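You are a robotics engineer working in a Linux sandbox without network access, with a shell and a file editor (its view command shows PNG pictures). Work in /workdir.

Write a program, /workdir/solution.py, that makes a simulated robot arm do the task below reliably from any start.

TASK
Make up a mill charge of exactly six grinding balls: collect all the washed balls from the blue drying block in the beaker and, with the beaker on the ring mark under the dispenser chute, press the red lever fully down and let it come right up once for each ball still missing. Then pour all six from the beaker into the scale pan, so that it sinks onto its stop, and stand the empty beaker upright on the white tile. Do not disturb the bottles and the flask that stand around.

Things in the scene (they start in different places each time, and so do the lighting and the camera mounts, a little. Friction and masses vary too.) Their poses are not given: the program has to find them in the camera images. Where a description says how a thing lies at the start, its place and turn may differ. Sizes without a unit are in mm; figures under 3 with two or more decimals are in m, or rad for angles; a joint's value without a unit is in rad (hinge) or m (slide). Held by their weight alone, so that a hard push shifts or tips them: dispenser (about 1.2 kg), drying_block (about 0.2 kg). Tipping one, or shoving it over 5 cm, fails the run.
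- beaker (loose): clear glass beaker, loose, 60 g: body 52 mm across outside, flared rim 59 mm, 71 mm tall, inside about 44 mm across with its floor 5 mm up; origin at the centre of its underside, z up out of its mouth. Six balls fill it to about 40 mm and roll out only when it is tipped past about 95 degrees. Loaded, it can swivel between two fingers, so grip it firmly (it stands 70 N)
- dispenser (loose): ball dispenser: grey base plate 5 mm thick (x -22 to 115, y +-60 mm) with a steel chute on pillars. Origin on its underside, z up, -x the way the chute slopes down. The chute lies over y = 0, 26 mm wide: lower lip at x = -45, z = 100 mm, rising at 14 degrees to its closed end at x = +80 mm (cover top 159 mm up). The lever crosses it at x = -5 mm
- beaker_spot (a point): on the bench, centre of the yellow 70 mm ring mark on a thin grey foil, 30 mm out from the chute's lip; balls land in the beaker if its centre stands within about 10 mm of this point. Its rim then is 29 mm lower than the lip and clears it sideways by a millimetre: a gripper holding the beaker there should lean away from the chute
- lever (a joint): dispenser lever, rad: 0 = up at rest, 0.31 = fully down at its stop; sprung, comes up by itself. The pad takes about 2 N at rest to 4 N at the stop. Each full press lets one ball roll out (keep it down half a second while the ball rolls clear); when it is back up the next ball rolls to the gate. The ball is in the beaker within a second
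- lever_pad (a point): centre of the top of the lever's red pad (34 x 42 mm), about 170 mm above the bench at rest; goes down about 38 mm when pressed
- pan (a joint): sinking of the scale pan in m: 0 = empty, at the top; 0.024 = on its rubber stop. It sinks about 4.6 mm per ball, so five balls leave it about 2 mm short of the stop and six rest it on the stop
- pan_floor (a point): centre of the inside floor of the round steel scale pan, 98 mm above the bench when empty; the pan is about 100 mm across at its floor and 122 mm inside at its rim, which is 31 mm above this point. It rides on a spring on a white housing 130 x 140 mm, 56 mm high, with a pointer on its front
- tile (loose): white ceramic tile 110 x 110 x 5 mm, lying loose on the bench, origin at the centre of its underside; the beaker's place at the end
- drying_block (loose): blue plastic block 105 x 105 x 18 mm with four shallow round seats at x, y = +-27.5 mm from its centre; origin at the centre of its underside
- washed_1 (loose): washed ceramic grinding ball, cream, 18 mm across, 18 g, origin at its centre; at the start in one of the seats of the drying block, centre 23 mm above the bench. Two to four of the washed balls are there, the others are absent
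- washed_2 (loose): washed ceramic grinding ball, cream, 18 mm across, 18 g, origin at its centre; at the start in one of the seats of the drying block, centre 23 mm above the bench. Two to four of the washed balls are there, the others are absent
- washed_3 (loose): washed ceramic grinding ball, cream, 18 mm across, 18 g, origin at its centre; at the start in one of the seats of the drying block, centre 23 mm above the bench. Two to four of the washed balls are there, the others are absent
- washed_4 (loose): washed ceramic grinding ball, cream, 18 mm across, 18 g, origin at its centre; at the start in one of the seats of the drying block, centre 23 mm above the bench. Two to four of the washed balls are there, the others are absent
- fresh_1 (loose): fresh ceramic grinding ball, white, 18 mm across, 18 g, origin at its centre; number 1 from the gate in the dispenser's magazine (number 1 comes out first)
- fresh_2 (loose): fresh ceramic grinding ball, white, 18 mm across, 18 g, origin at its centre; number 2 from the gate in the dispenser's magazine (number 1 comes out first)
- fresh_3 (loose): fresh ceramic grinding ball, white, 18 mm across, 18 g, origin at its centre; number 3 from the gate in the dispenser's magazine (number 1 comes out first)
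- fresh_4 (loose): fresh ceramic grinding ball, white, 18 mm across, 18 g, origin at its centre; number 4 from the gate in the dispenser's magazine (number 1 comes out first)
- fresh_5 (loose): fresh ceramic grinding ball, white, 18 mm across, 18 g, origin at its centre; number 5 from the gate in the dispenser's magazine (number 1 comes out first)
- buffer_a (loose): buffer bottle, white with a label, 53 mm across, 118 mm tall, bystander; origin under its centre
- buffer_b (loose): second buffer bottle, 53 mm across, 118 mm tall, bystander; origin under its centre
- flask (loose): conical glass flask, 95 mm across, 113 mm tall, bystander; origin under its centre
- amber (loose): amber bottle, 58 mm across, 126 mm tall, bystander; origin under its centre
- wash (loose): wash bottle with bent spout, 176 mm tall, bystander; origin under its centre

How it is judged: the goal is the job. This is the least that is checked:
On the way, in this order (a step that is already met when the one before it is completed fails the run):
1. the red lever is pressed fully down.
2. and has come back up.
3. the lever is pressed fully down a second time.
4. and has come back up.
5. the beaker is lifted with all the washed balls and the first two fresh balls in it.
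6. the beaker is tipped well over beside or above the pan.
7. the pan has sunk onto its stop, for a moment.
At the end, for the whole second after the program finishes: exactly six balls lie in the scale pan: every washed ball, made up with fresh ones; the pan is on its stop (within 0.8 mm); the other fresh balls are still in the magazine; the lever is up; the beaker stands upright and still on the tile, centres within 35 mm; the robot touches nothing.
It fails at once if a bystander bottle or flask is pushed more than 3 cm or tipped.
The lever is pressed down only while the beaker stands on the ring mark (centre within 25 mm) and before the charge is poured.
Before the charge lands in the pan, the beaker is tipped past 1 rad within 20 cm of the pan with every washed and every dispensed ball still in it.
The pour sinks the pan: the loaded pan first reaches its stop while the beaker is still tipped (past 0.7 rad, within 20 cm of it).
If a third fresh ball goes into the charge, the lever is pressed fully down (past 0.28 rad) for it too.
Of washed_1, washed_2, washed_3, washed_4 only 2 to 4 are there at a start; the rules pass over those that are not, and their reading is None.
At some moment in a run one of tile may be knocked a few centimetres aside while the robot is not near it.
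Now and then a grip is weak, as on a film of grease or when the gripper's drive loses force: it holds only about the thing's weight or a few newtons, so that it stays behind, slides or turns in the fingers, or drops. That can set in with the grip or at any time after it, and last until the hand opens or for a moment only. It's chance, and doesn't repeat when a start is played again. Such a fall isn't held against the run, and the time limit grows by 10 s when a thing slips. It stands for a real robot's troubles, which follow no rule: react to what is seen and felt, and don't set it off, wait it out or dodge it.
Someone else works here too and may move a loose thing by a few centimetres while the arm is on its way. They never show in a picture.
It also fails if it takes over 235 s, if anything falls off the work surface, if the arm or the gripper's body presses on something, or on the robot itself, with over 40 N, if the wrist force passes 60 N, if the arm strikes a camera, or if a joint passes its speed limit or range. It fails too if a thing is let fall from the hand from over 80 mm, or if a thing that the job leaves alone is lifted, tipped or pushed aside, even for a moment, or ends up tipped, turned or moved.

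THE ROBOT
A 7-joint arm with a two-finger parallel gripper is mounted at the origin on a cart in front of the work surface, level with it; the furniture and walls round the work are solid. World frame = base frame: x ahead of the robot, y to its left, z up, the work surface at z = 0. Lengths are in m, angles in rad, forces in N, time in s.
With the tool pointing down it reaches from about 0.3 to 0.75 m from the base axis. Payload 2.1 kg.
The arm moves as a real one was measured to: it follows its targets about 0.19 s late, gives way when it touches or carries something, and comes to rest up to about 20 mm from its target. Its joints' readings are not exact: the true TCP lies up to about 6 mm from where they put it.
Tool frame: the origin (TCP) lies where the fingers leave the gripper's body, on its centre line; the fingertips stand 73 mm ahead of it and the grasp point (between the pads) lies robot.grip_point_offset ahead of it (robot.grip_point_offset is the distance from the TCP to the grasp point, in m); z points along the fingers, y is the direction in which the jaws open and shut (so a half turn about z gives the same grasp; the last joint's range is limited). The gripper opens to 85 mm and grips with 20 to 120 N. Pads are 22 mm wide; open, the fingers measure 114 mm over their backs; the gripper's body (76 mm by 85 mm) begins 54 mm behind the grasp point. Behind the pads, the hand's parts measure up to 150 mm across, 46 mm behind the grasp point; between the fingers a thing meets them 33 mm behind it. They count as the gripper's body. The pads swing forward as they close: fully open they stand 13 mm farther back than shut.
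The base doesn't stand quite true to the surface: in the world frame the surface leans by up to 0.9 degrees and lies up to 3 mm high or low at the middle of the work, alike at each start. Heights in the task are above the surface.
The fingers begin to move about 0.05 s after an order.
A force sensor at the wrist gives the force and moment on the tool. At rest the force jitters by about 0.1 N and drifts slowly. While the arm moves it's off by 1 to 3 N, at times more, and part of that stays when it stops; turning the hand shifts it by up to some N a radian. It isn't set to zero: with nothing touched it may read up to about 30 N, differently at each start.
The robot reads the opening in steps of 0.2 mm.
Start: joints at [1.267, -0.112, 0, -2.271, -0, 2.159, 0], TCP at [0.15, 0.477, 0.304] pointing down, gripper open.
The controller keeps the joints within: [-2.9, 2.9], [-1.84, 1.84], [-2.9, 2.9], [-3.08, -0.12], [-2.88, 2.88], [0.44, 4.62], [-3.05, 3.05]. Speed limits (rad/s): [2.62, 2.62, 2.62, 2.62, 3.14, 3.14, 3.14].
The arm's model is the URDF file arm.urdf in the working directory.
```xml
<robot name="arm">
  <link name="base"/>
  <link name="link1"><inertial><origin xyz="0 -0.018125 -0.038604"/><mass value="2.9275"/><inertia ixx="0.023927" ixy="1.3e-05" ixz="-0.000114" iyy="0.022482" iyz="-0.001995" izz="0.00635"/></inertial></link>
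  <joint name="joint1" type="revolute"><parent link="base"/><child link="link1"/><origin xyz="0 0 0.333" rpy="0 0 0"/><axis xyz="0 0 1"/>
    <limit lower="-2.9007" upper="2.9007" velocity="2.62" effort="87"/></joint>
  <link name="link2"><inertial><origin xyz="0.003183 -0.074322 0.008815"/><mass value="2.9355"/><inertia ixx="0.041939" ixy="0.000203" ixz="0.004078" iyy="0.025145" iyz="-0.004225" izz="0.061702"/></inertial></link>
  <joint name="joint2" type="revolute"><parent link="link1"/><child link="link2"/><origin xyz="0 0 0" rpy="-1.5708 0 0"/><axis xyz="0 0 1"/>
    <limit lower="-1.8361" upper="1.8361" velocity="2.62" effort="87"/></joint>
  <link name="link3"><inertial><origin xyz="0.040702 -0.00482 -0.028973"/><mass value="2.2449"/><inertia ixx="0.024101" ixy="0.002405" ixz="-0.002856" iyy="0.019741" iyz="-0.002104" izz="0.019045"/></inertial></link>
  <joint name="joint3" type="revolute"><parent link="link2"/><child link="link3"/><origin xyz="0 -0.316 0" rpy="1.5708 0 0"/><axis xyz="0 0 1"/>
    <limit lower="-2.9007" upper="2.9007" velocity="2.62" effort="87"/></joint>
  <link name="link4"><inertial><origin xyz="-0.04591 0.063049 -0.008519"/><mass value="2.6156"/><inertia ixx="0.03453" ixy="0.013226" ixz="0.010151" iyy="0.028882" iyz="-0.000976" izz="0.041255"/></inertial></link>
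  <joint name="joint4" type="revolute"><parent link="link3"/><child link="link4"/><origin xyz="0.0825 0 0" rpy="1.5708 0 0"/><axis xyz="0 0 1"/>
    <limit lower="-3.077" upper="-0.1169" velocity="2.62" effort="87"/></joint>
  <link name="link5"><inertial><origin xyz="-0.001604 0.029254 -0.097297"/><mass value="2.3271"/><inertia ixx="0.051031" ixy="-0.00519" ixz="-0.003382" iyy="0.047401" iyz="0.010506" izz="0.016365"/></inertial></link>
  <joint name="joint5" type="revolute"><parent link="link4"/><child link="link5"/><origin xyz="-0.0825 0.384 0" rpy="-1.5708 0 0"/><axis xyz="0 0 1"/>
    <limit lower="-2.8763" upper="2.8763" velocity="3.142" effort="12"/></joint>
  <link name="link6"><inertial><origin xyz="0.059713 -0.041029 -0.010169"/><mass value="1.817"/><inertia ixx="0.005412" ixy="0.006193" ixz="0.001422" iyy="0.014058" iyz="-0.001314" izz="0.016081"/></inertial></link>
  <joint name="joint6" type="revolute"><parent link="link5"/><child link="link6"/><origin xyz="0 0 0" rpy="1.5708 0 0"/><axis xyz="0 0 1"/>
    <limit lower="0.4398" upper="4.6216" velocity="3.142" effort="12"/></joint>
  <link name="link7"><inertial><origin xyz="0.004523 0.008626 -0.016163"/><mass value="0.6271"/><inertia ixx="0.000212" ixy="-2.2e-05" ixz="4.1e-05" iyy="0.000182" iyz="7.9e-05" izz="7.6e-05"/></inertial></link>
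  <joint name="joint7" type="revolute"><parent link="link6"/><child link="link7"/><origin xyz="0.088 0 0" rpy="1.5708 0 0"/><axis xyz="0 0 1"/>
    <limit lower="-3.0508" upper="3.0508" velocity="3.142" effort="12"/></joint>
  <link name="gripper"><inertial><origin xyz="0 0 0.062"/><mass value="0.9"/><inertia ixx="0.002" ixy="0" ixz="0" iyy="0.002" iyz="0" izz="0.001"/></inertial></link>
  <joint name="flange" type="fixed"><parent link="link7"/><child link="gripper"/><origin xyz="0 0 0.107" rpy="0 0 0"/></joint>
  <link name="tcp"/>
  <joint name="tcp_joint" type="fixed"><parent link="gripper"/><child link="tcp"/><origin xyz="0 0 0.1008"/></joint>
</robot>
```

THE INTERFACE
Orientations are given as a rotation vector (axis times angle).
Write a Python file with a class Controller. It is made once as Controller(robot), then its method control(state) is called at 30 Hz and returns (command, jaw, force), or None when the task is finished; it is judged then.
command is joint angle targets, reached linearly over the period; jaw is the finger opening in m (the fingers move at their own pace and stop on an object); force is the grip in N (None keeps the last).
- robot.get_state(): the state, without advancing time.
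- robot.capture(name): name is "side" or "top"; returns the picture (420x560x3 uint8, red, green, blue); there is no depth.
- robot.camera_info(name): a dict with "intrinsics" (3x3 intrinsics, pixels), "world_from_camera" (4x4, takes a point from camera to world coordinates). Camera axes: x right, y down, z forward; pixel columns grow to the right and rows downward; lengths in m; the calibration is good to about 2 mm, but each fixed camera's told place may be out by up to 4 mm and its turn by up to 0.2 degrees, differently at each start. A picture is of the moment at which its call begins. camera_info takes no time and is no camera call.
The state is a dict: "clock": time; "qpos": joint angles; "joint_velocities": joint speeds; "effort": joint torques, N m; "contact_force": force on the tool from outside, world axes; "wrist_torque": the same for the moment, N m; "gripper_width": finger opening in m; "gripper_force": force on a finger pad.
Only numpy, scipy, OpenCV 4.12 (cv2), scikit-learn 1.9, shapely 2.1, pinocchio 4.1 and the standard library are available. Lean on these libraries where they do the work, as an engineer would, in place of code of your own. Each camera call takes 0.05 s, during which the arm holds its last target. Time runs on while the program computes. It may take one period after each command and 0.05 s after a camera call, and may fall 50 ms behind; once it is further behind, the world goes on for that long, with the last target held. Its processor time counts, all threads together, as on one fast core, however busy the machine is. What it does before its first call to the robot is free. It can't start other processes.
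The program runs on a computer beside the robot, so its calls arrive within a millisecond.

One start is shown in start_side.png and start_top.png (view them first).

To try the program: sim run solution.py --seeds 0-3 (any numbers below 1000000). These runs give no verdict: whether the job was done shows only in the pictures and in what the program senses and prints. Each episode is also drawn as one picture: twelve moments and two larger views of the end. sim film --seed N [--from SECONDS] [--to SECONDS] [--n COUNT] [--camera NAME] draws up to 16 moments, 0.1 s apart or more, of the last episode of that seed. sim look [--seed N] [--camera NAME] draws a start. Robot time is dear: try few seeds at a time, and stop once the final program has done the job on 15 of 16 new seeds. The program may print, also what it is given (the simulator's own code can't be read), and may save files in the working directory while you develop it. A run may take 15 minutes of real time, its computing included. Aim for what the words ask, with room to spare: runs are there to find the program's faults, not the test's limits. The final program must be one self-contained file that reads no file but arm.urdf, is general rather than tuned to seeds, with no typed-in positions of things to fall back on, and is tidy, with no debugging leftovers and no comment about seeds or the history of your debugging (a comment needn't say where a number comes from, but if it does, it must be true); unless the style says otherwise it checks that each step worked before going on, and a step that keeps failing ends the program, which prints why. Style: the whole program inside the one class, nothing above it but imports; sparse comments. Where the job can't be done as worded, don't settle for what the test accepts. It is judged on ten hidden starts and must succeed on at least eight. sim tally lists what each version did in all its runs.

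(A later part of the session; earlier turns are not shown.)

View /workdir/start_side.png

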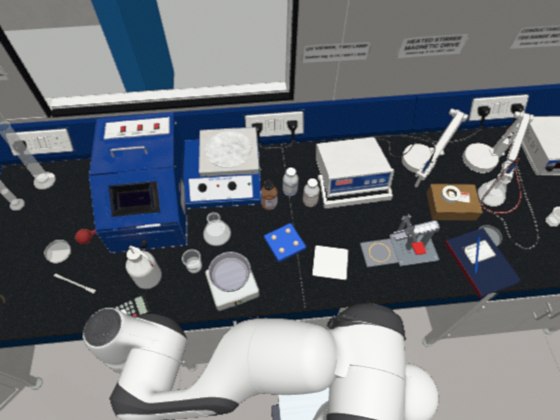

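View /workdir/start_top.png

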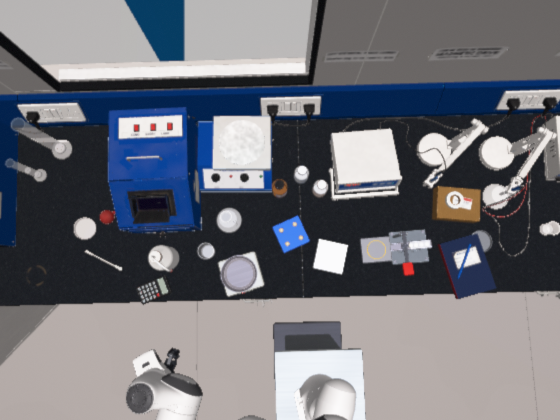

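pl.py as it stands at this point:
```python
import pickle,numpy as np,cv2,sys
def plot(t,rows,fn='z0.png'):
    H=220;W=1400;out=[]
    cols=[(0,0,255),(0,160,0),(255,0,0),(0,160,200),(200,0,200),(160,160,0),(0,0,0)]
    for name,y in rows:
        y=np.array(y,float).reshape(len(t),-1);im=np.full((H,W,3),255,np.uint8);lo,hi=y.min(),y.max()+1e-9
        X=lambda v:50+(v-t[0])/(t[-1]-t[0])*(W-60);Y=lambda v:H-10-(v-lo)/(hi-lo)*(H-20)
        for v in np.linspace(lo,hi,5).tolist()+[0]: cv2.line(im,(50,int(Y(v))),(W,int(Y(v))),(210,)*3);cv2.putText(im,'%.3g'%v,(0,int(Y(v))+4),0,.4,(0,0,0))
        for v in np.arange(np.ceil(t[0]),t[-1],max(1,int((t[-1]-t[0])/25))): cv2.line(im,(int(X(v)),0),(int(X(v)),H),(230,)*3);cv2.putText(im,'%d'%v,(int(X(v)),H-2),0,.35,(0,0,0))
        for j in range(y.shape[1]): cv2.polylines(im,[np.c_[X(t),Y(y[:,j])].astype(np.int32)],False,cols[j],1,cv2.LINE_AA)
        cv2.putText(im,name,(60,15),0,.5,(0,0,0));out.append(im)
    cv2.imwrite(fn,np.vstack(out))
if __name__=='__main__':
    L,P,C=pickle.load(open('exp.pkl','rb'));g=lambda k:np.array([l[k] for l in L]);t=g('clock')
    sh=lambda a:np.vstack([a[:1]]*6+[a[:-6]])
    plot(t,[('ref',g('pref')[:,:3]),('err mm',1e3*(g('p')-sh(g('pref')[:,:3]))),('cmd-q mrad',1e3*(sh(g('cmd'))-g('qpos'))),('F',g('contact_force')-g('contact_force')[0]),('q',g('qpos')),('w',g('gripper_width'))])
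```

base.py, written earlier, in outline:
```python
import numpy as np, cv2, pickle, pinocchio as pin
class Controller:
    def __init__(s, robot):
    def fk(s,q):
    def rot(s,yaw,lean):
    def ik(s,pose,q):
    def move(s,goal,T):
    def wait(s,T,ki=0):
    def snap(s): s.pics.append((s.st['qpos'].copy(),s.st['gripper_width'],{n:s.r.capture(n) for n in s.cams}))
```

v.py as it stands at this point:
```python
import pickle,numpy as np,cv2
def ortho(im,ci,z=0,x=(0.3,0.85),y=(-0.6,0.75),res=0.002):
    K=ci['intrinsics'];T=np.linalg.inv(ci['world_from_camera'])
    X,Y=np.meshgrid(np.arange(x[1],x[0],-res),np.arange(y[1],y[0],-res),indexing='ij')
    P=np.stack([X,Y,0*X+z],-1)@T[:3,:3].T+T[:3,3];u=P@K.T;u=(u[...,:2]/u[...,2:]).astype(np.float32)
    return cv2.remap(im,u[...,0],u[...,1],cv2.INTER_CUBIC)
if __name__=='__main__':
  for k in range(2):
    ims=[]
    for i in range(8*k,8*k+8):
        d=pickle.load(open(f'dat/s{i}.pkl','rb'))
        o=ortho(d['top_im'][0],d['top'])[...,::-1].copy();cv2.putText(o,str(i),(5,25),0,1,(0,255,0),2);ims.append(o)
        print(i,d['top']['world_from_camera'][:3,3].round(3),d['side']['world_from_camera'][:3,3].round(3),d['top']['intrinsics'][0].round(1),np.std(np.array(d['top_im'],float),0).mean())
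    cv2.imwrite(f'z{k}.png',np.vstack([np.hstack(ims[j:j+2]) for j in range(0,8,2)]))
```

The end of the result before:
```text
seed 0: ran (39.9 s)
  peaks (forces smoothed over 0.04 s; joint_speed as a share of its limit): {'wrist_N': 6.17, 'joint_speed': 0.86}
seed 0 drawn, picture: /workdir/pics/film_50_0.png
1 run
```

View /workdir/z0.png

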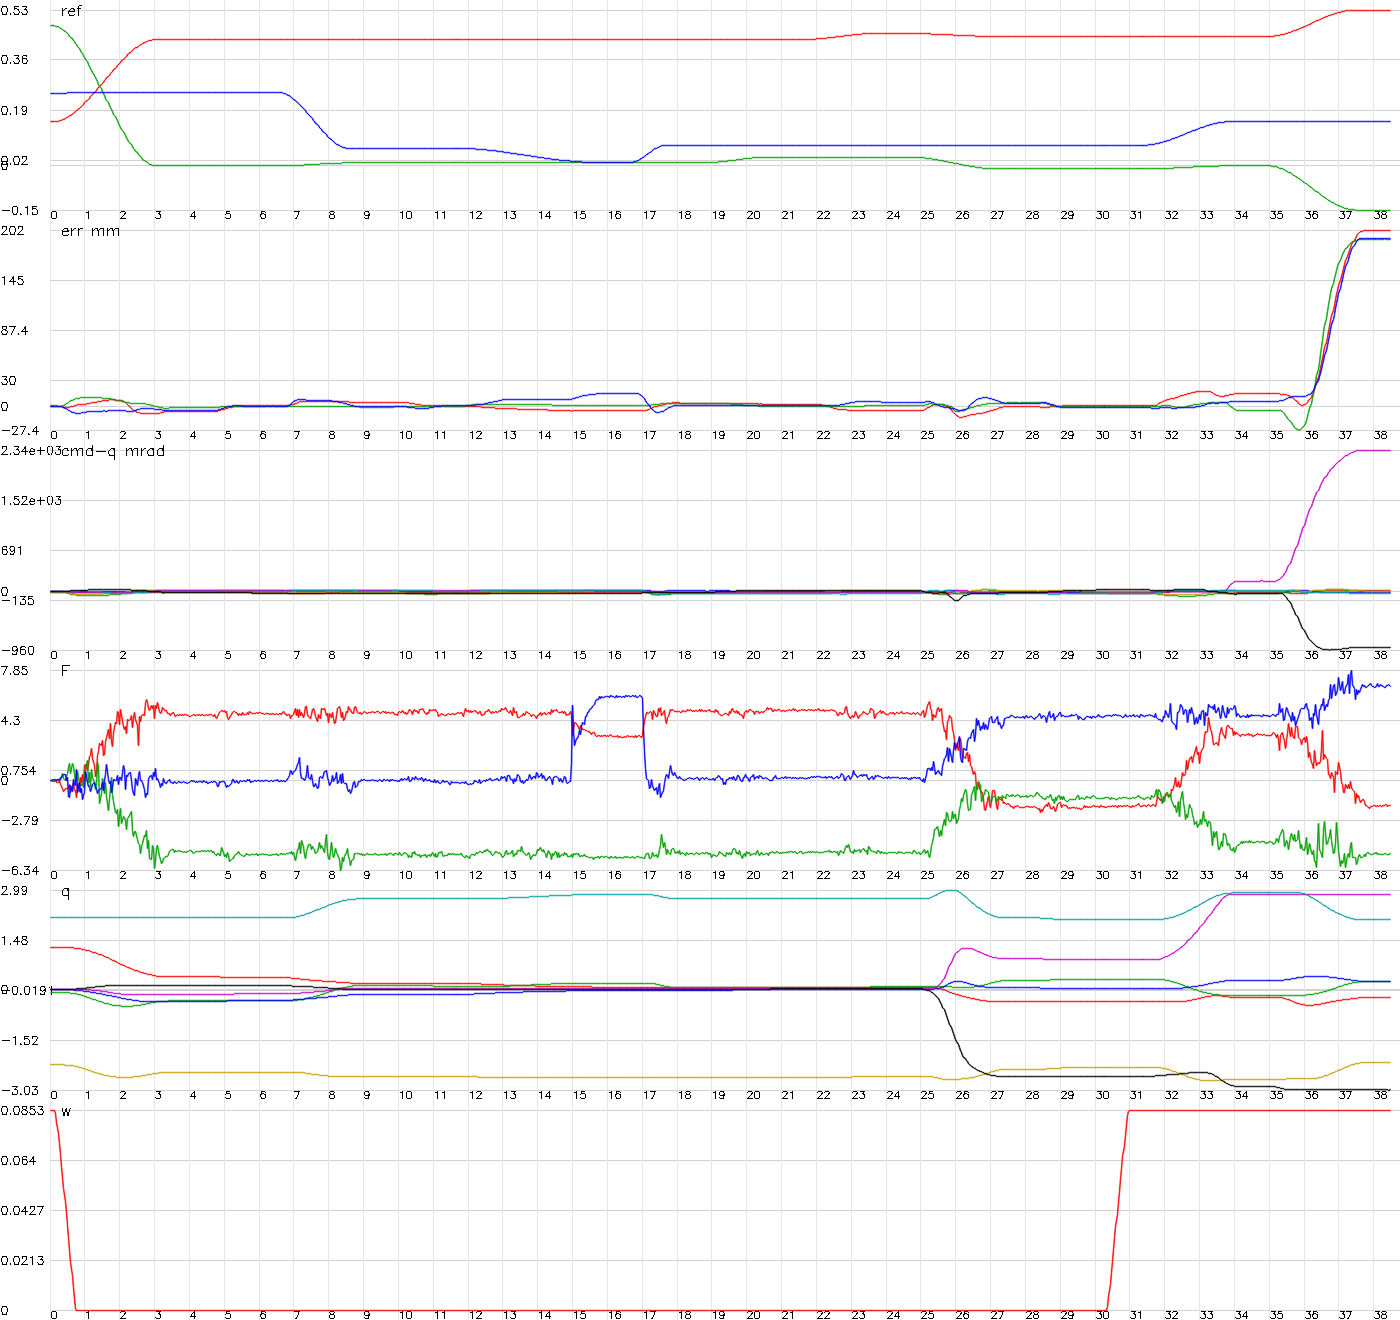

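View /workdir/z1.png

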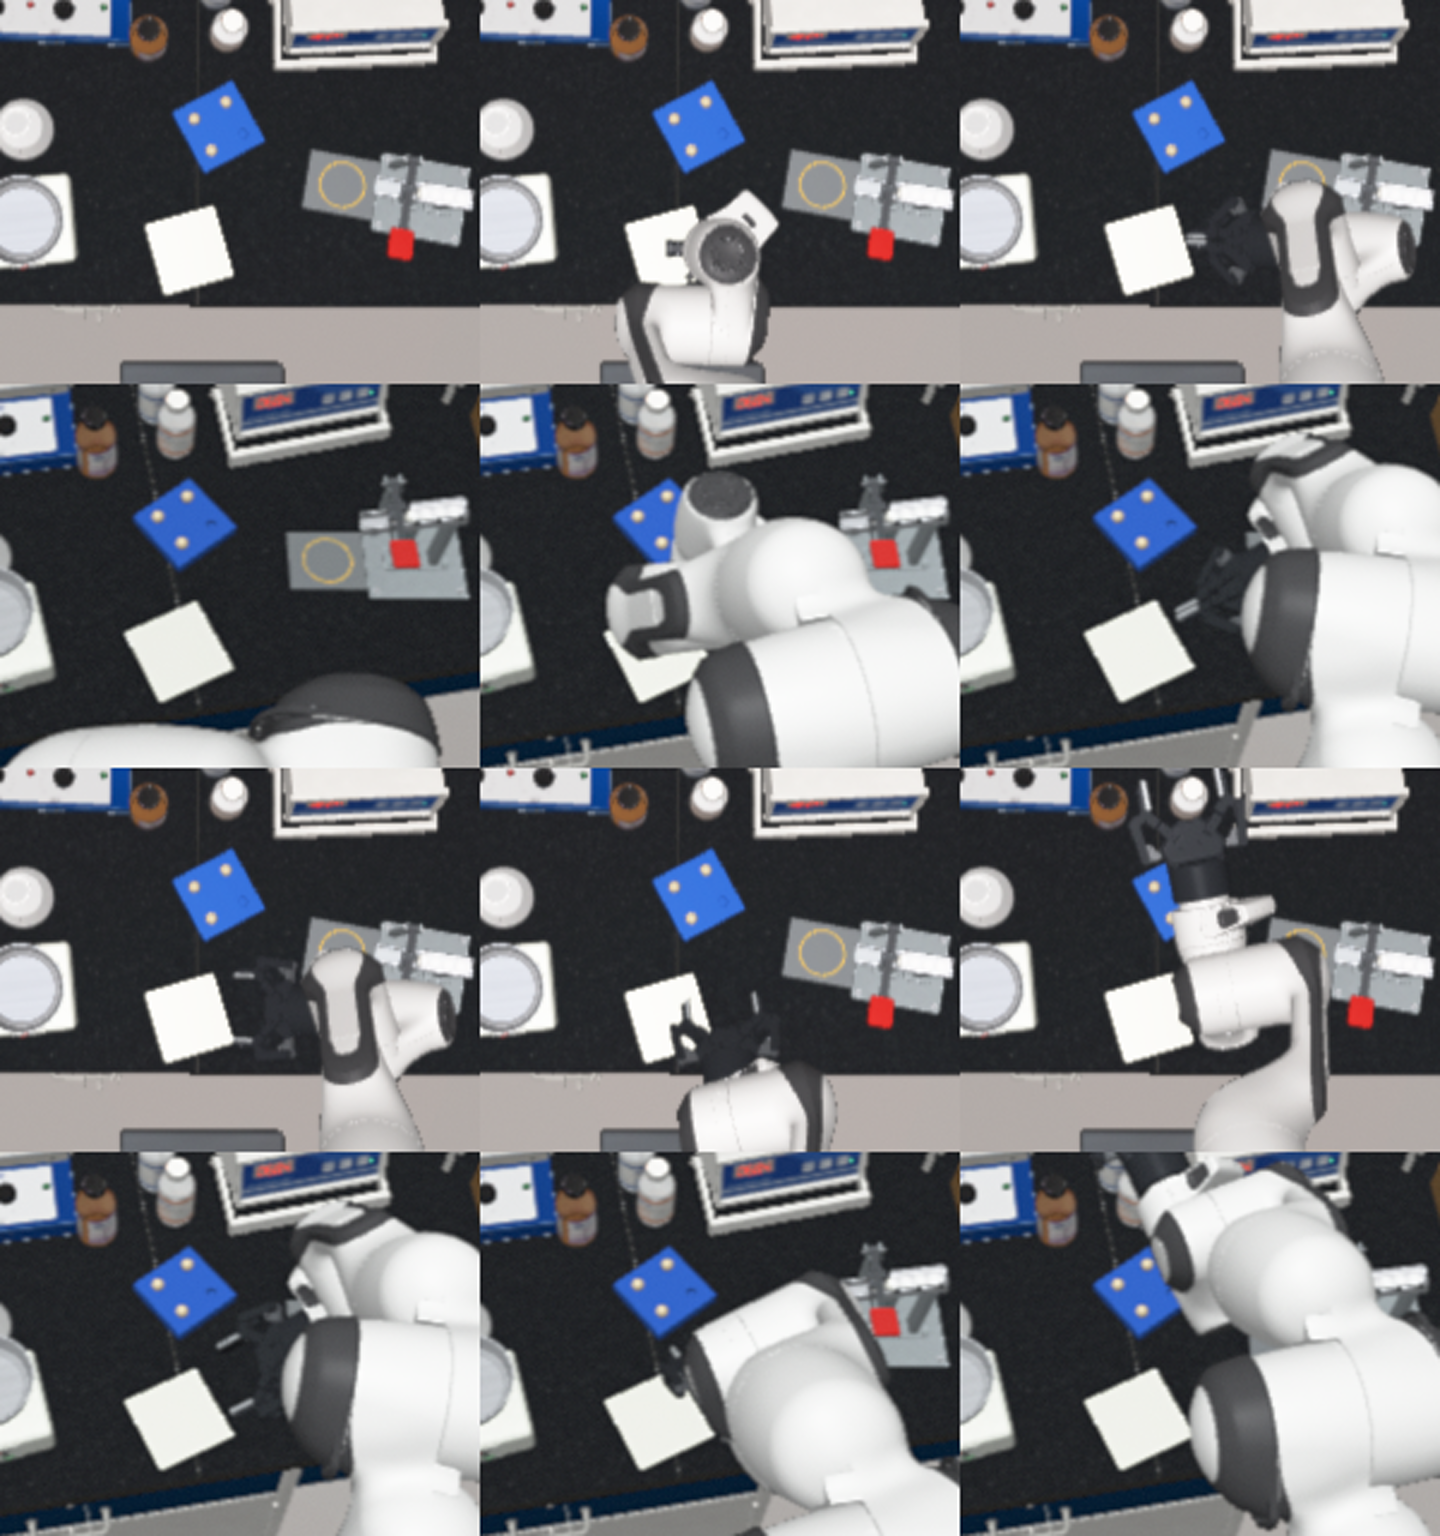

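```bash
cd /workdir; python - <<'E'
from pl import *
L,P,C=pickle.load(open('exp.pkl','rb'));L=L[:930];g=lambda k:np.array([l[k] for l in L]);t=g('clock')
sh=lambda a:np.vstack([a[:1]]*6+[a[:-6]])
e=1e3*(sh(g('cmd'))-g('qpos'))
plot(t,[('ref',g('pref')[:,:3]),('err mm',1e3*(g('p')-sh(g('pref')[:,:3]))),('cmd-q mrad',e[:,:4]),('cmd-q mrad',np.clip(e[:,4:],-50,50)),('v',np.clip(g('joint_velocities')[:,:4],-.1,.1)),('v',np.clip(g('joint_velocities')[:,4:],-.1,.1))])
print(g('p')[485],g('qpos')[100:110])
import base
from v import ortho
class R:
    def get_state(s): return L[0]
    def camera_info(s,n): return C[n]
base.Controller.run=lambda s:None
c=base.Controller(R())
rows=[]
for n in C:
  row=[]
  for q,w,im in P[1:5]:
    p,Rm=c.fk(q);T=np.linalg.inv(C[n]['world_from_camera']);K=C[n]['intrinsics']
    pr=lambda X:(lambda u:u[:2]/u[2])(K@(T[:3,:3]@X+T[:3,3]))
    u=pr(p).round().astype(int);z=cv2.resize(im[n][u[1]-22:u[1]+22,u[0]-22:u[0]+22,::-1],None,fx=8,fy=8,interpolation=cv2.INTER_CUBIC)
    z=(255*(z/255)**.6).astype(np.uint8)
    for sg in(-1,1):
      off=-.013 if w>.05 else 0
      pts=[(pr(p+Rm@[a*.011,sg*(w/2+b),zz+off])-u+22.5)*8 for a in(-1,1) for b in (0,.007) for zz in(-.019,.019)]
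      for x in pts: cv2.circle(z,tuple(x.astype(int)),1,(0,0,255),-1)
    row.append(z)
  rows.append(np.hstack(row))
cv2.imwrite('z1.png',np.vstack(rows))
E
```

View /workdir/z0.png

View /workdir/z1.png

```text
[0.42537795 0.01114871 0.02624893] [[ 0.37516855 -0.34935099 -0.3630436  -2.50117446 -0.155682    2.15425487
   0.11375221]
 [ 0.37513374 -0.34928446 -0.36256082 -2.50114655 -0.15561184  2.1542409
   0.11382255]
 [ 0.3751739  -0.34921642 -0.36207159 -2.5011562  -0.15548643  2.15429859
   0.11379988]
 [ 0.37515107 -0.34924051 -0.3617782  -2.50106122 -0.15539615  2.15429316
   0.11385738]
 [ 0.37508416 -0.34922652 -0.36160676 -2.5010907  -0.15543292  2.15427303
   0.11382339]
 [ 0.37511526 -0.34924358 -0.3614894  -2.50115331 -0.15541478  2.15425821
   0.1138503 ]
 [ 0.37513131 -0.3491925  -0.36146984 -2.50103797 -0.15538654  2.15424149
   0.11379328]
 [ 0.37513913 -0.34924894 -0.36150958 -2.50106577 -0.15539719  2.15429885
   0.11377716]
 [ 0.37511004 -0.3492711  -0.36146346 -2.50113838 -0.15539204  2.1543498
   0.11385182]
 [ 0.37515325 -0.34921128 -0.36147035 -2.50111471 -0.15541369  2.15427449
   0.11381834]]
```

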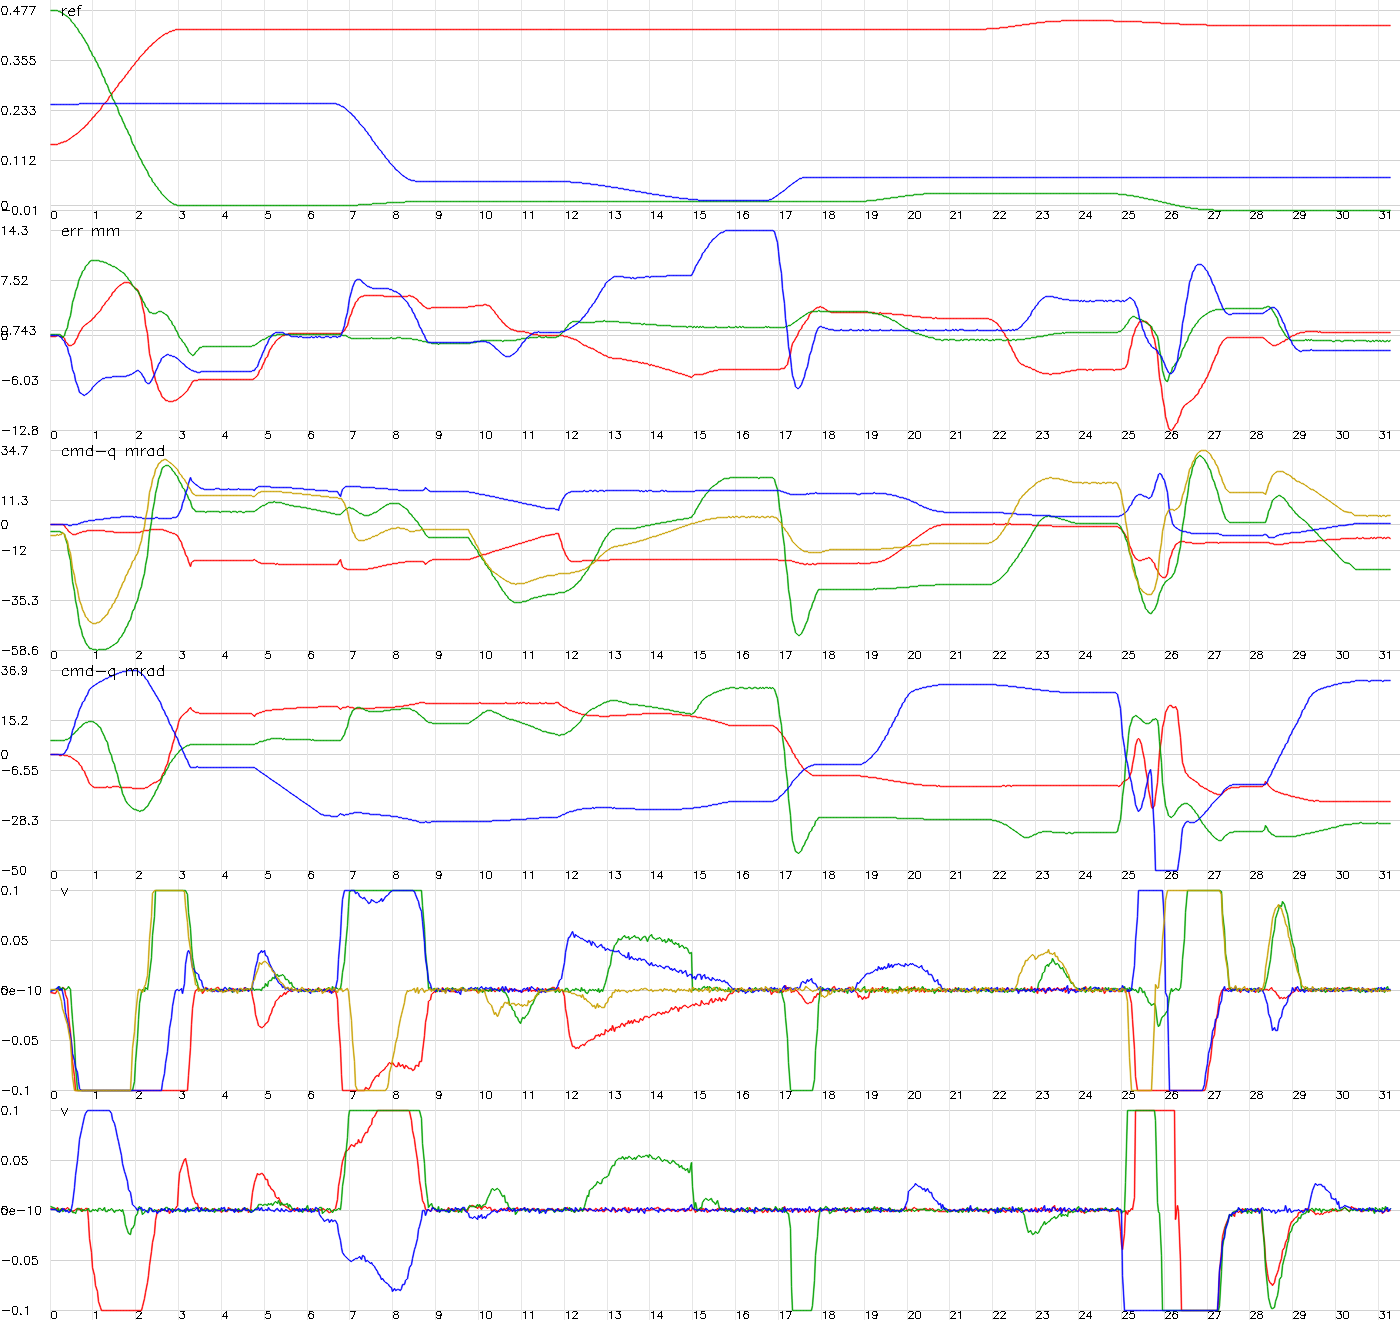

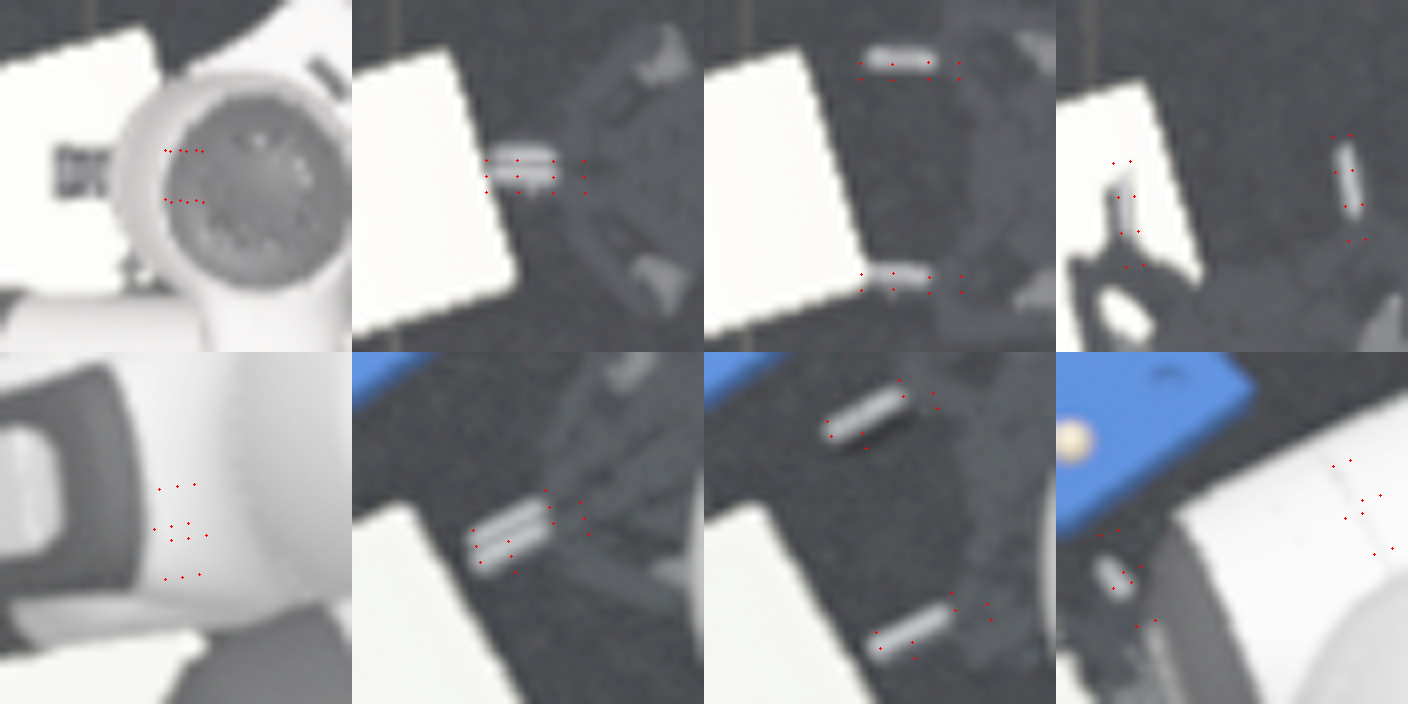

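```bash
cd /workdir; cat > vis.py <<'E'
import numpy as np, cv2, pickle, time
from scipy import ndimage, optimize
class V:
    def __init__(self,d):
        self.cams={n:d[n]['intrinsics']@np.linalg.inv(d[n]['world_from_camera'])[:3] for n in('top','side')}
        self.img={n:d[n+'_im'][0].astype(np.float32) for n in self.cams}
    def project(self,cam,p):
        u=p@self.cams[cam][:,:3].T+self.cams[cam][:,3]
        return u[...,:2]/u[...,2:]
    def sample(self,cam,img,p):
        u=self.project(cam,p)
        return ndimage.map_coordinates(img,[u[...,1],u[...,0]],order=1,mode='nearest')
    def channel(self,cam,kind):
        r,g,b=cv2.split(self.img[cam])
        return {'grey':lambda:(r+g+b)/3,'blue':lambda:b-r,'red':lambda:r-(g+b)/2,'yellow':lambda:(r+g)/2-b}[kind]()
    def place(self,pose,p):
        c,s=np.cos(pose[...,2:3]),np.sin(pose[...,2:3])
        x=pose[...,0:1]+c*p[:,0]-s*p[:,1]
        return np.stack([x,pose[...,1:2]+s*p[:,0]+c*p[:,1],x*0+p[:,2]],-1)
    def circle(self,r,z,n=24,x=0):
        a=np.arange(n)*2*np.pi/n
        return np.c_[x+r*np.cos(a),r*np.sin(a),np.full(n,z)]
    def box(self,x0,x1,y0,y1,z,grow,n=8):
        t=(np.arange(n)+1)/(n+1);X=x0+(x1-x0)*t;Y=y0+(y1-y0)*t;o=np.ones(n)
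        return np.c_[np.r_[X,X,o*(x0-grow),o*(x1+grow)],np.r_[o*(y0-grow),o*(y1+grow),Y,Y],np.full(4*n,z)]
    def edge(self,kind,cap,*b): return (kind,cap,[self.box(*b,-.003),self.box(*b,.003)])
    def score(self,model,cams):
        parts=[(cam,self.channel(cam,k),cap,np.vstack(pts),len(pts)) for cam in cams for k,cap,pts in model]
        def f(pose):
            t=0
            for cam,img,cap,pts,n in parts:
                v=self.sample(cam,img,self.place(pose,pts)).reshape(*pose.shape[:-1],n,-1)
                t=t+np.tanh((v[...,0,:]-v[...,1:,:].max(-2))/cap).mean(-1)
            return t/len(parts)
        return f
    def fit(self,model,cams,starts):
        f=self.score(model,cams);p=starts[np.argmax(f(starts))]
        for step in(.002,.001,.0005):
            g=p+self.grid([0,0,0],2*step,step,np.arange(-2,3)*step*10*(np.ptp(starts[:,2])>0));s=f(g);p=g[s.argmax()]
        return p,s.max()
    def grid(self,c,span,step,yaws=(0,)):
        a=np.arange(-span,span+step/2,step)
        return np.stack(np.meshgrid(a,a,yaws),-1).reshape(-1,3)+c
    def peaks(self,kind,level,z,lo,hi):
        P=np.stack(np.meshgrid(np.arange(.25,.85,.003),np.arange(-.65,.75,.003),z,indexing='ij'),-1)[:,:,0]
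        m=ndimage.binary_fill_holes(self.sample('top',self.channel('top',kind),P)>level)
        D=ndimage.distance_transform_edt(m)*.003
        lab,n=ndimage.label((D==ndimage.maximum_filter(D,15))&(D>lo)&(D<hi)&(np.hypot(P[...,0],P[...,1])<.78),np.ones((3,3)))
        return [P[lab==i+1].mean(0)*[1,1,0] for i in range(n)]
    def all(self):
        B=('top','side');o={}
        sq=lambda k,cap,h,z:[self.edge(k,cap,-h,h,-h,h,z)]
        yw=np.arange(-.8,.8,.1)
        self.M=M={}
        M['block']=sq('blue',120,.0525,.018);M['tile']=sq('grey',160,.055,.005)
        c=self.circle
        M['pan']=[('grey',30,[c(.047,.098),c(.055,.11)]),('grey',30,[c(.047,.098),c(.055,.11)])]
        M['pan']=[('grey',30,[c(.046,.098),c(.055,.113)])]
        M['beaker']=[('grey',40,[c(.028,.071),c(.034,.071)]),('grey',40,[c(.028,.071),c(.022,.071)]),('grey',80,[c(.020,.005),c(.028,.005)])]
        M['disp']=[self.edge('red',150,-.022,.012,-.101,-.059,.17),self.edge('grey',80,-.022,.115,-.06,.06,.005),('yellow',40,[c(.034,0,x=-.075),c(.027,0,x=-.075),c(.041,0,x=-.075)])]
        best=lambda L:max(L,key=lambda r:r[1])
        o['block']=best([self.fit(M['block'],B,self.grid(p,.008,.004,yw)) for p in self.peaks('blue',90,.018,.04,.065)])
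        o['tile']=best([self.fit(M['tile'],B,self.grid(p,.012,.004,yw)) for p in self.peaks('grey',190,.005,.04,.075)])
        G=self.grid([.5,0.05,0],.6,.005);r=np.hypot(G[:,0],G[:,1]);G=G[(G[:,0]>.3)&(r<.8)]
        o['pan']=self.fit(M['pan'],B,G);o['beaker']=self.fit(M['beaker'],B,G)
        L=[]
        for p in self.peaks('red',90,.17,.011,.025):
            ys=np.arange(-np.pi,np.pi,.05);S=np.array([[*(p[:2]-self.place(np.array([0,0,y]),np.array([[-.005,-.08,0]]))[0,:2]),y] for y in ys])
            L.append(self.fit(M['disp'],B,np.vstack([S+g for g in self.grid([0,0,0],.003,.003)])))
        o['disp']=best(L)
        return o
if __name__=='__main__':
    R={};ims=[]
    for i in range(48):
        v=V(pickle.load(open(f'dat/s{i}.pkl','rb')));t=time.time();o=v.all();R[i]=o
        print(i,' '.join('%s %.3f %.3f %.2f (%.2f)'%(k,*p,s) for k,(p,s) in o.items()),'%.1f'%(time.time()-t))
        im=cv2.resize(v.img['top'][190:310,150:470,::-1].astype(np.uint8),None,fx=2,fy=2,interpolation=cv2.INTER_CUBIC)
        for k,(p,s) in o.items():
            for _,_,pts in v.M[k]:
                for u in v.project('top',v.place(p,pts[0])): cv2.circle(im,tuple(((u-[150,190]+.5)*2).astype(int)),1,(0,200,0),-1)
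        ims.append(im)
    cv2.imwrite('z0.png',np.vstack([np.hstack(ims[j:j+2]) for j in range(20,32,2)]))
    pickle.dump(R,open('R.pkl','wb'))
E
python vis.py
```

View /workdir/z0.png

```text
0 block 0.613 0.017 0.49 (0.46) tile 0.423 0.063 0.29 (0.53) pan 0.468 0.308 0.00 (0.83) beaker 0.418 0.494 0.00 (0.46) disp 0.509 -0.246 -1.82 (0.32) 0.7
1 block 0.633 0.035 0.03 (0.50) tile 0.485 0.036 -0.22 (0.55) pan 0.495 0.568 0.00 (0.69) beaker 0.489 0.353 0.00 (0.36) disp 0.438 -0.290 -1.41 (0.36) 0.6
2 block 0.551 -0.115 -0.11 (0.54) tile 0.515 0.071 0.24 (0.64) pan 0.547 0.244 0.00 (0.79) beaker 0.487 0.405 0.00 (0.56) disp 0.469 -0.302 -1.73 (0.42) 0.6
3 block 0.568 0.049 0.06 (0.57) tile 0.427 -0.071 -0.04 (0.67) pan 0.450 0.291 0.00 (0.87) beaker 0.518 0.489 0.00 (0.65) disp 0.508 -0.227 -1.56 (0.54) 0.6
4 block 0.590 -0.100 -0.11 (0.59) tile 0.452 0.029 0.20 (0.62) pan 0.491 0.606 0.00 (0.71) beaker 0.541 0.322 0.00 (0.49) disp 0.551 -0.240 -1.73 (0.31) 0.6
5 block 0.565 -0.093 -0.32 (0.65) tile 0.432 -0.088 0.15 (0.70) pan 0.536 0.153 0.00 (0.79) beaker 0.512 0.432 0.00 (0.64) disp 0.482 -0.275 -1.67 (0.51) 0.6
6 block 0.657 0.030 -0.19 (0.57) tile 0.473 0.059 0.23 (0.66) pan 0.562 0.216 0.00 (0.75) beaker 0.603 0.343 0.00 (0.53) disp 0.460 -0.229 -1.63 (0.49) 0.6
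7 block 0.609 -0.102 -0.23 (0.62) tile 0.456 0.025 0.31 (0.65) pan 0.599 0.130 0.00 (0.72) beaker 0.383 0.404 0.00 (0.57) disp 0.534 -0.270 -1.69 (0.40) 0.5
8 block 0.622 -0.003 -0.01 (0.56) tile 0.451 -0.011 -0.00 (0.70) pan 0.457 0.162 0.00 (0.85) beaker 0.422 0.354 0.00 (0.63) disp 0.451 -0.352 -1.48 (0.52) 0.6
9 block 0.584 -0.029 0.19 (0.46) tile 0.439 0.126 0.37 (0.54) pan 0.556 0.203 0.00 (0.72) beaker 0.394 0.350 0.00 (0.44) disp 0.533 -0.221 -1.49 (0.29) 0.6
10 block 0.597 0.078 -0.20 (0.54) tile 0.532 -0.080 -0.29 (0.64) pan 0.472 0.237 0.00 (0.81) beaker 0.425 0.459 0.00 (0.57) disp 0.517 -0.315 -1.71 (0.48) 0.6
11 block 0.634 0.045 -0.09 (0.47) tile 0.484 -0.010 -0.11 (0.46) pan 0.504 0.602 0.00 (0.63) beaker 0.402 0.402 0.00 (0.36) disp 0.468 -0.243 -1.75 (0.25) 0.5
12 block 0.622 0.054 0.25 (0.62) tile 0.489 -0.040 0.35 (0.72) pan 0.565 0.281 0.00 (0.83) beaker 0.387 0.382 0.00 (0.65) disp 0.459 -0.318 -1.71 (0.52) 0.6
13 block 0.559 -0.083 -0.65 (0.38) tile 0.570 0.077 -0.25 (0.37) pan 0.443 0.099 0.00 (0.76) beaker 0.551 0.330 0.00 (0.35) disp 0.592 -0.288 -1.68 (0.29) 0.6
14 block 0.520 0.002 -0.34 (0.61) tile 0.557 0.151 -0.31 (0.65) pan 0.433 0.261 0.00 (0.85) beaker 0.412 0.472 0.00 (0.56) disp 0.505 -0.222 -1.46 (0.53) 0.6
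15 block 0.605 -0.015 -0.19 (0.62) tile 0.426 0.124 0.33 (0.69) pan 0.566 0.166 0.00 (0.77) beaker 0.428 0.434 0.00 (0.63) disp 0.548 -0.292 -1.77 (0.41) 0.6
16 block 0.500 -0.118 0.16 (0.55) tile 0.463 0.116 -0.12 (0.55) pan 0.436 0.286 0.00 (0.69) beaker 0.560 0.355 0.00 (0.41) disp 0.585 -0.267 -1.67 (0.32) 0.6
17 block 0.506 -0.063 -0.42 (0.63) tile 0.432 0.082 0.25 (0.71) pan 0.563 0.170 0.00 (0.86) beaker 0.424 0.297 0.00 (0.57) disp 0.440 -0.253 -1.74 (0.53) 0.6
18 block 0.539 -0.000 0.04 (0.59) tile 0.479 0.143 0.02 (0.68) pan 0.619 0.226 0.00 (0.79) beaker 0.510 0.486 0.00 (0.61) disp 0.606 -0.243 -1.75 (0.48) 0.6
19 block 0.614 -0.049 -0.15 (0.51) tile 0.440 0.009 -0.10 (0.56) pan 0.454 0.144 0.00 (0.75) beaker 0.454 0.317 0.00 (0.48) disp 0.530 -0.282 -1.63 (0.37) 0.5
20 block 0.586 0.061 0.02 (0.56) tile 0.423 0.053 -0.02 (0.62) pan 0.445 0.230 0.00 (0.71) beaker 0.525 0.422 0.00 (0.49) disp 0.609 -0.230 -1.58 (0.42) 0.5
21 block 0.580 -0.039 0.18 (0.51) tile 0.416 0.071 -0.01 (0.53) pan 0.503 0.575 0.00 (0.68) beaker 0.393 0.410 0.00 (0.38) disp 0.553 -0.172 -1.74 (0.23) 0.6
22 block 0.631 0.018 0.15 (0.58) tile 0.473 -0.002 0.02 (0.65) pan 0.593 0.307 0.00 (0.75) beaker 0.441 0.382 0.00 (0.59) disp 0.572 -0.192 -1.54 (0.46) 0.5
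23 block 0.578 0.072 0.27 (0.51) tile 0.415 0.117 0.25 (0.60) pan 0.475 0.252 0.00 (0.75) beaker 0.412 0.486 0.00 (0.46) disp 0.431 -0.339 -1.73 (0.40) 0.6
24 block 0.516 -0.096 0.02 (0.54) tile 0.445 0.074 -0.32 (0.58) pan 0.503 0.574 0.00 (0.65) beaker 0.451 0.450 0.00 (0.39) disp 0.510 -0.209 -1.58 (0.23) 0.6
25 block 0.557 0.118 0.15 (0.50) tile 0.436 -0.058 -0.17 (0.58) pan 0.442 0.285 0.00 (0.64) beaker 0.464 0.445 0.00 (0.40) disp 0.512 -0.261 -1.64 (0.37) 0.6
26 block 0.562 0.039 0.25 (0.45) tile 0.426 -0.062 -0.07 (0.47) pan 0.495 0.582 0.00 (0.65) beaker 0.500 0.338 0.00 (0.33) disp 0.493 -0.271 -1.48 (0.28) 0.6
27 block 0.604 0.050 -0.25 (0.55) tile 0.451 0.038 -0.16 (0.59) pan 0.462 0.187 0.00 (0.86) beaker 0.494 0.342 0.00 (0.48) disp 0.610 -0.231 -1.71 (0.32) 0.6
28 block 0.511 -0.146 -0.34 (0.59) tile 0.500 0.007 -0.14 (0.62) pan 0.485 0.197 0.00 (0.84) beaker 0.433 0.377 0.00 (0.49) disp 0.489 -0.257 -1.80 (0.26) 0.7
29 block 0.530 -0.030 0.13 (0.59) tile 0.414 0.137 0.02 (0.68) pan 0.552 0.135 0.00 (0.86) beaker 0.585 0.313 0.00 (0.57) disp 0.461 -0.268 -1.66 (0.50) 0.6
30 block 0.591 -0.038 0.18 (0.55) tile 0.421 -0.058 0.13 (0.63) pan 0.624 0.156 0.00 (0.77) beaker 0.416 0.449 0.00 (0.46) disp 0.488 -0.277 -1.56 (0.43) 0.5
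31 block 0.620 0.054 0.22 (0.54) tile 0.454 0.032 0.09 (0.61) pan 0.484 0.229 0.00 (0.79) beaker 0.400 0.398 0.00 (0.44) disp 0.600 -0.204 -1.60 (0.39) 0.6
32 block 0.624 0.113 -0.09 (0.60) tile 0.536 -0.038 0.02 (0.62) pan 0.509 0.598 0.00 (0.73) beaker 0.479 0.406 0.00 (0.46) disp 0.434 -0.307 -1.64 (0.40) 0.5
33 block 0.608 -0.081 -0.30 (0.63) tile 0.437 -0.100 -0.21 (0.68) pan 0.507 0.152 0.00 (0.81) beaker 0.504 0.452 0.00 (0.62) disp 0.519 -0.348 -1.67 (0.49) 0.6
34 block 0.606 -0.060 -0.45 (0.61) tile 0.433 -0.001 0.02 (0.66) pan 0.609 0.289 0.00 (0.75) beaker 0.476 0.486 0.00 (0.59) disp 0.520 -0.240 -1.53 (0.48) 0.6
35 block 0.535 -0.087 0.18 (0.61) tile 0.425 0.061 0.47 (0.69) pan 0.548 0.148 0.00 (0.81) beaker 0.546 0.363 0.00 (0.58) disp 0.507 -0.278 -1.42 (0.49) 0.6
36 block 0.508 -0.070 -0.10 (0.62) tile 0.445 0.076 0.15 (0.65) pan 0.622 0.147 0.00 (0.73) beaker 0.457 0.294 0.00 (0.53) disp 0.464 -0.197 -1.53 (0.37) 0.6
37 block 0.605 0.003 -0.08 (0.61) tile 0.440 0.029 0.03 (0.66) pan 0.499 0.244 0.00 (0.72) beaker 0.443 0.394 0.00 (0.56) disp 0.512 -0.299 -1.62 (0.45) 0.6
38 block 0.619 0.075 0.03 (0.64) tile 0.473 -0.049 -0.29 (0.61) pan 0.553 0.240 0.00 (0.77) beaker 0.404 0.305 0.00 (0.60) disp 0.460 -0.184 -1.52 (0.43) 0.6
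39 block 0.579 0.137 0.41 (0.63) tile 0.555 -0.026 0.38 (0.68) pan 0.505 0.304 0.00 (0.74) beaker 0.514 0.441 0.00 (0.62) disp 0.560 -0.248 -1.67 (0.51) 0.6
40 block 0.616 0.012 -0.02 (0.47) tile 0.429 0.054 -0.10 (0.53) pan 0.479 0.245 0.00 (0.62) beaker 0.487 0.430 0.00 (0.40) disp 0.523 -0.199 -1.76 (0.33) 0.7
41 block 0.477 -0.084 -0.06 (0.56) tile 0.535 0.102 0.42 (0.61) pan 0.473 0.268 0.00 (0.82) beaker 0.384 0.411 0.00 (0.55) disp 0.462 -0.325 -1.46 (0.42) 0.6
42 block 0.566 -0.069 -0.09 (0.56) tile 0.461 0.086 0.41 (0.64) pan 0.570 0.194 0.00 (0.64) beaker 0.590 0.328 0.00 (0.56) disp 0.492 -0.292 -1.52 (0.42) 0.6
43 block 0.641 0.032 -0.41 (0.54) tile 0.475 -0.055 -0.31 (0.68) pan 0.472 0.145 0.00 (0.74) beaker 0.391 0.293 0.00 (0.47) disp 0.557 -0.291 -1.47 (0.49) 0.6
44 block 0.500 -0.090 -0.43 (0.44) tile 0.565 0.119 -0.21 (0.37) pan 0.438 0.180 0.00 (0.68) beaker 0.572 0.319 0.00 (0.41) disp 0.520 -0.269 -1.49 (0.28) 0.6
45 block 0.606 0.009 0.49 (0.53) tile 0.460 -0.054 -0.74 (0.63) pan 0.499 0.312 0.00 (0.81) beaker 0.501 0.476 0.00 (0.56) disp 0.443 -0.310 -1.41 (0.44) 0.6
46 block 0.480 0.103 0.05 (0.61) tile 0.538 -0.048 -0.23 (0.65) pan 0.478 0.315 0.00 (0.81) beaker 0.403 0.458 0.00 (0.54) disp 0.459 -0.327 -1.54 (0.43) 0.6
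47 block 0.635 0.095 0.52 (0.56) tile 0.511 0.044 -0.04 (0.62) pan 0.471 0.219 0.00 (0.83) beaker 0.509 0.361 0.00 (0.47) disp 0.514 -0.263 -1.75 (0.37) 0.5
```

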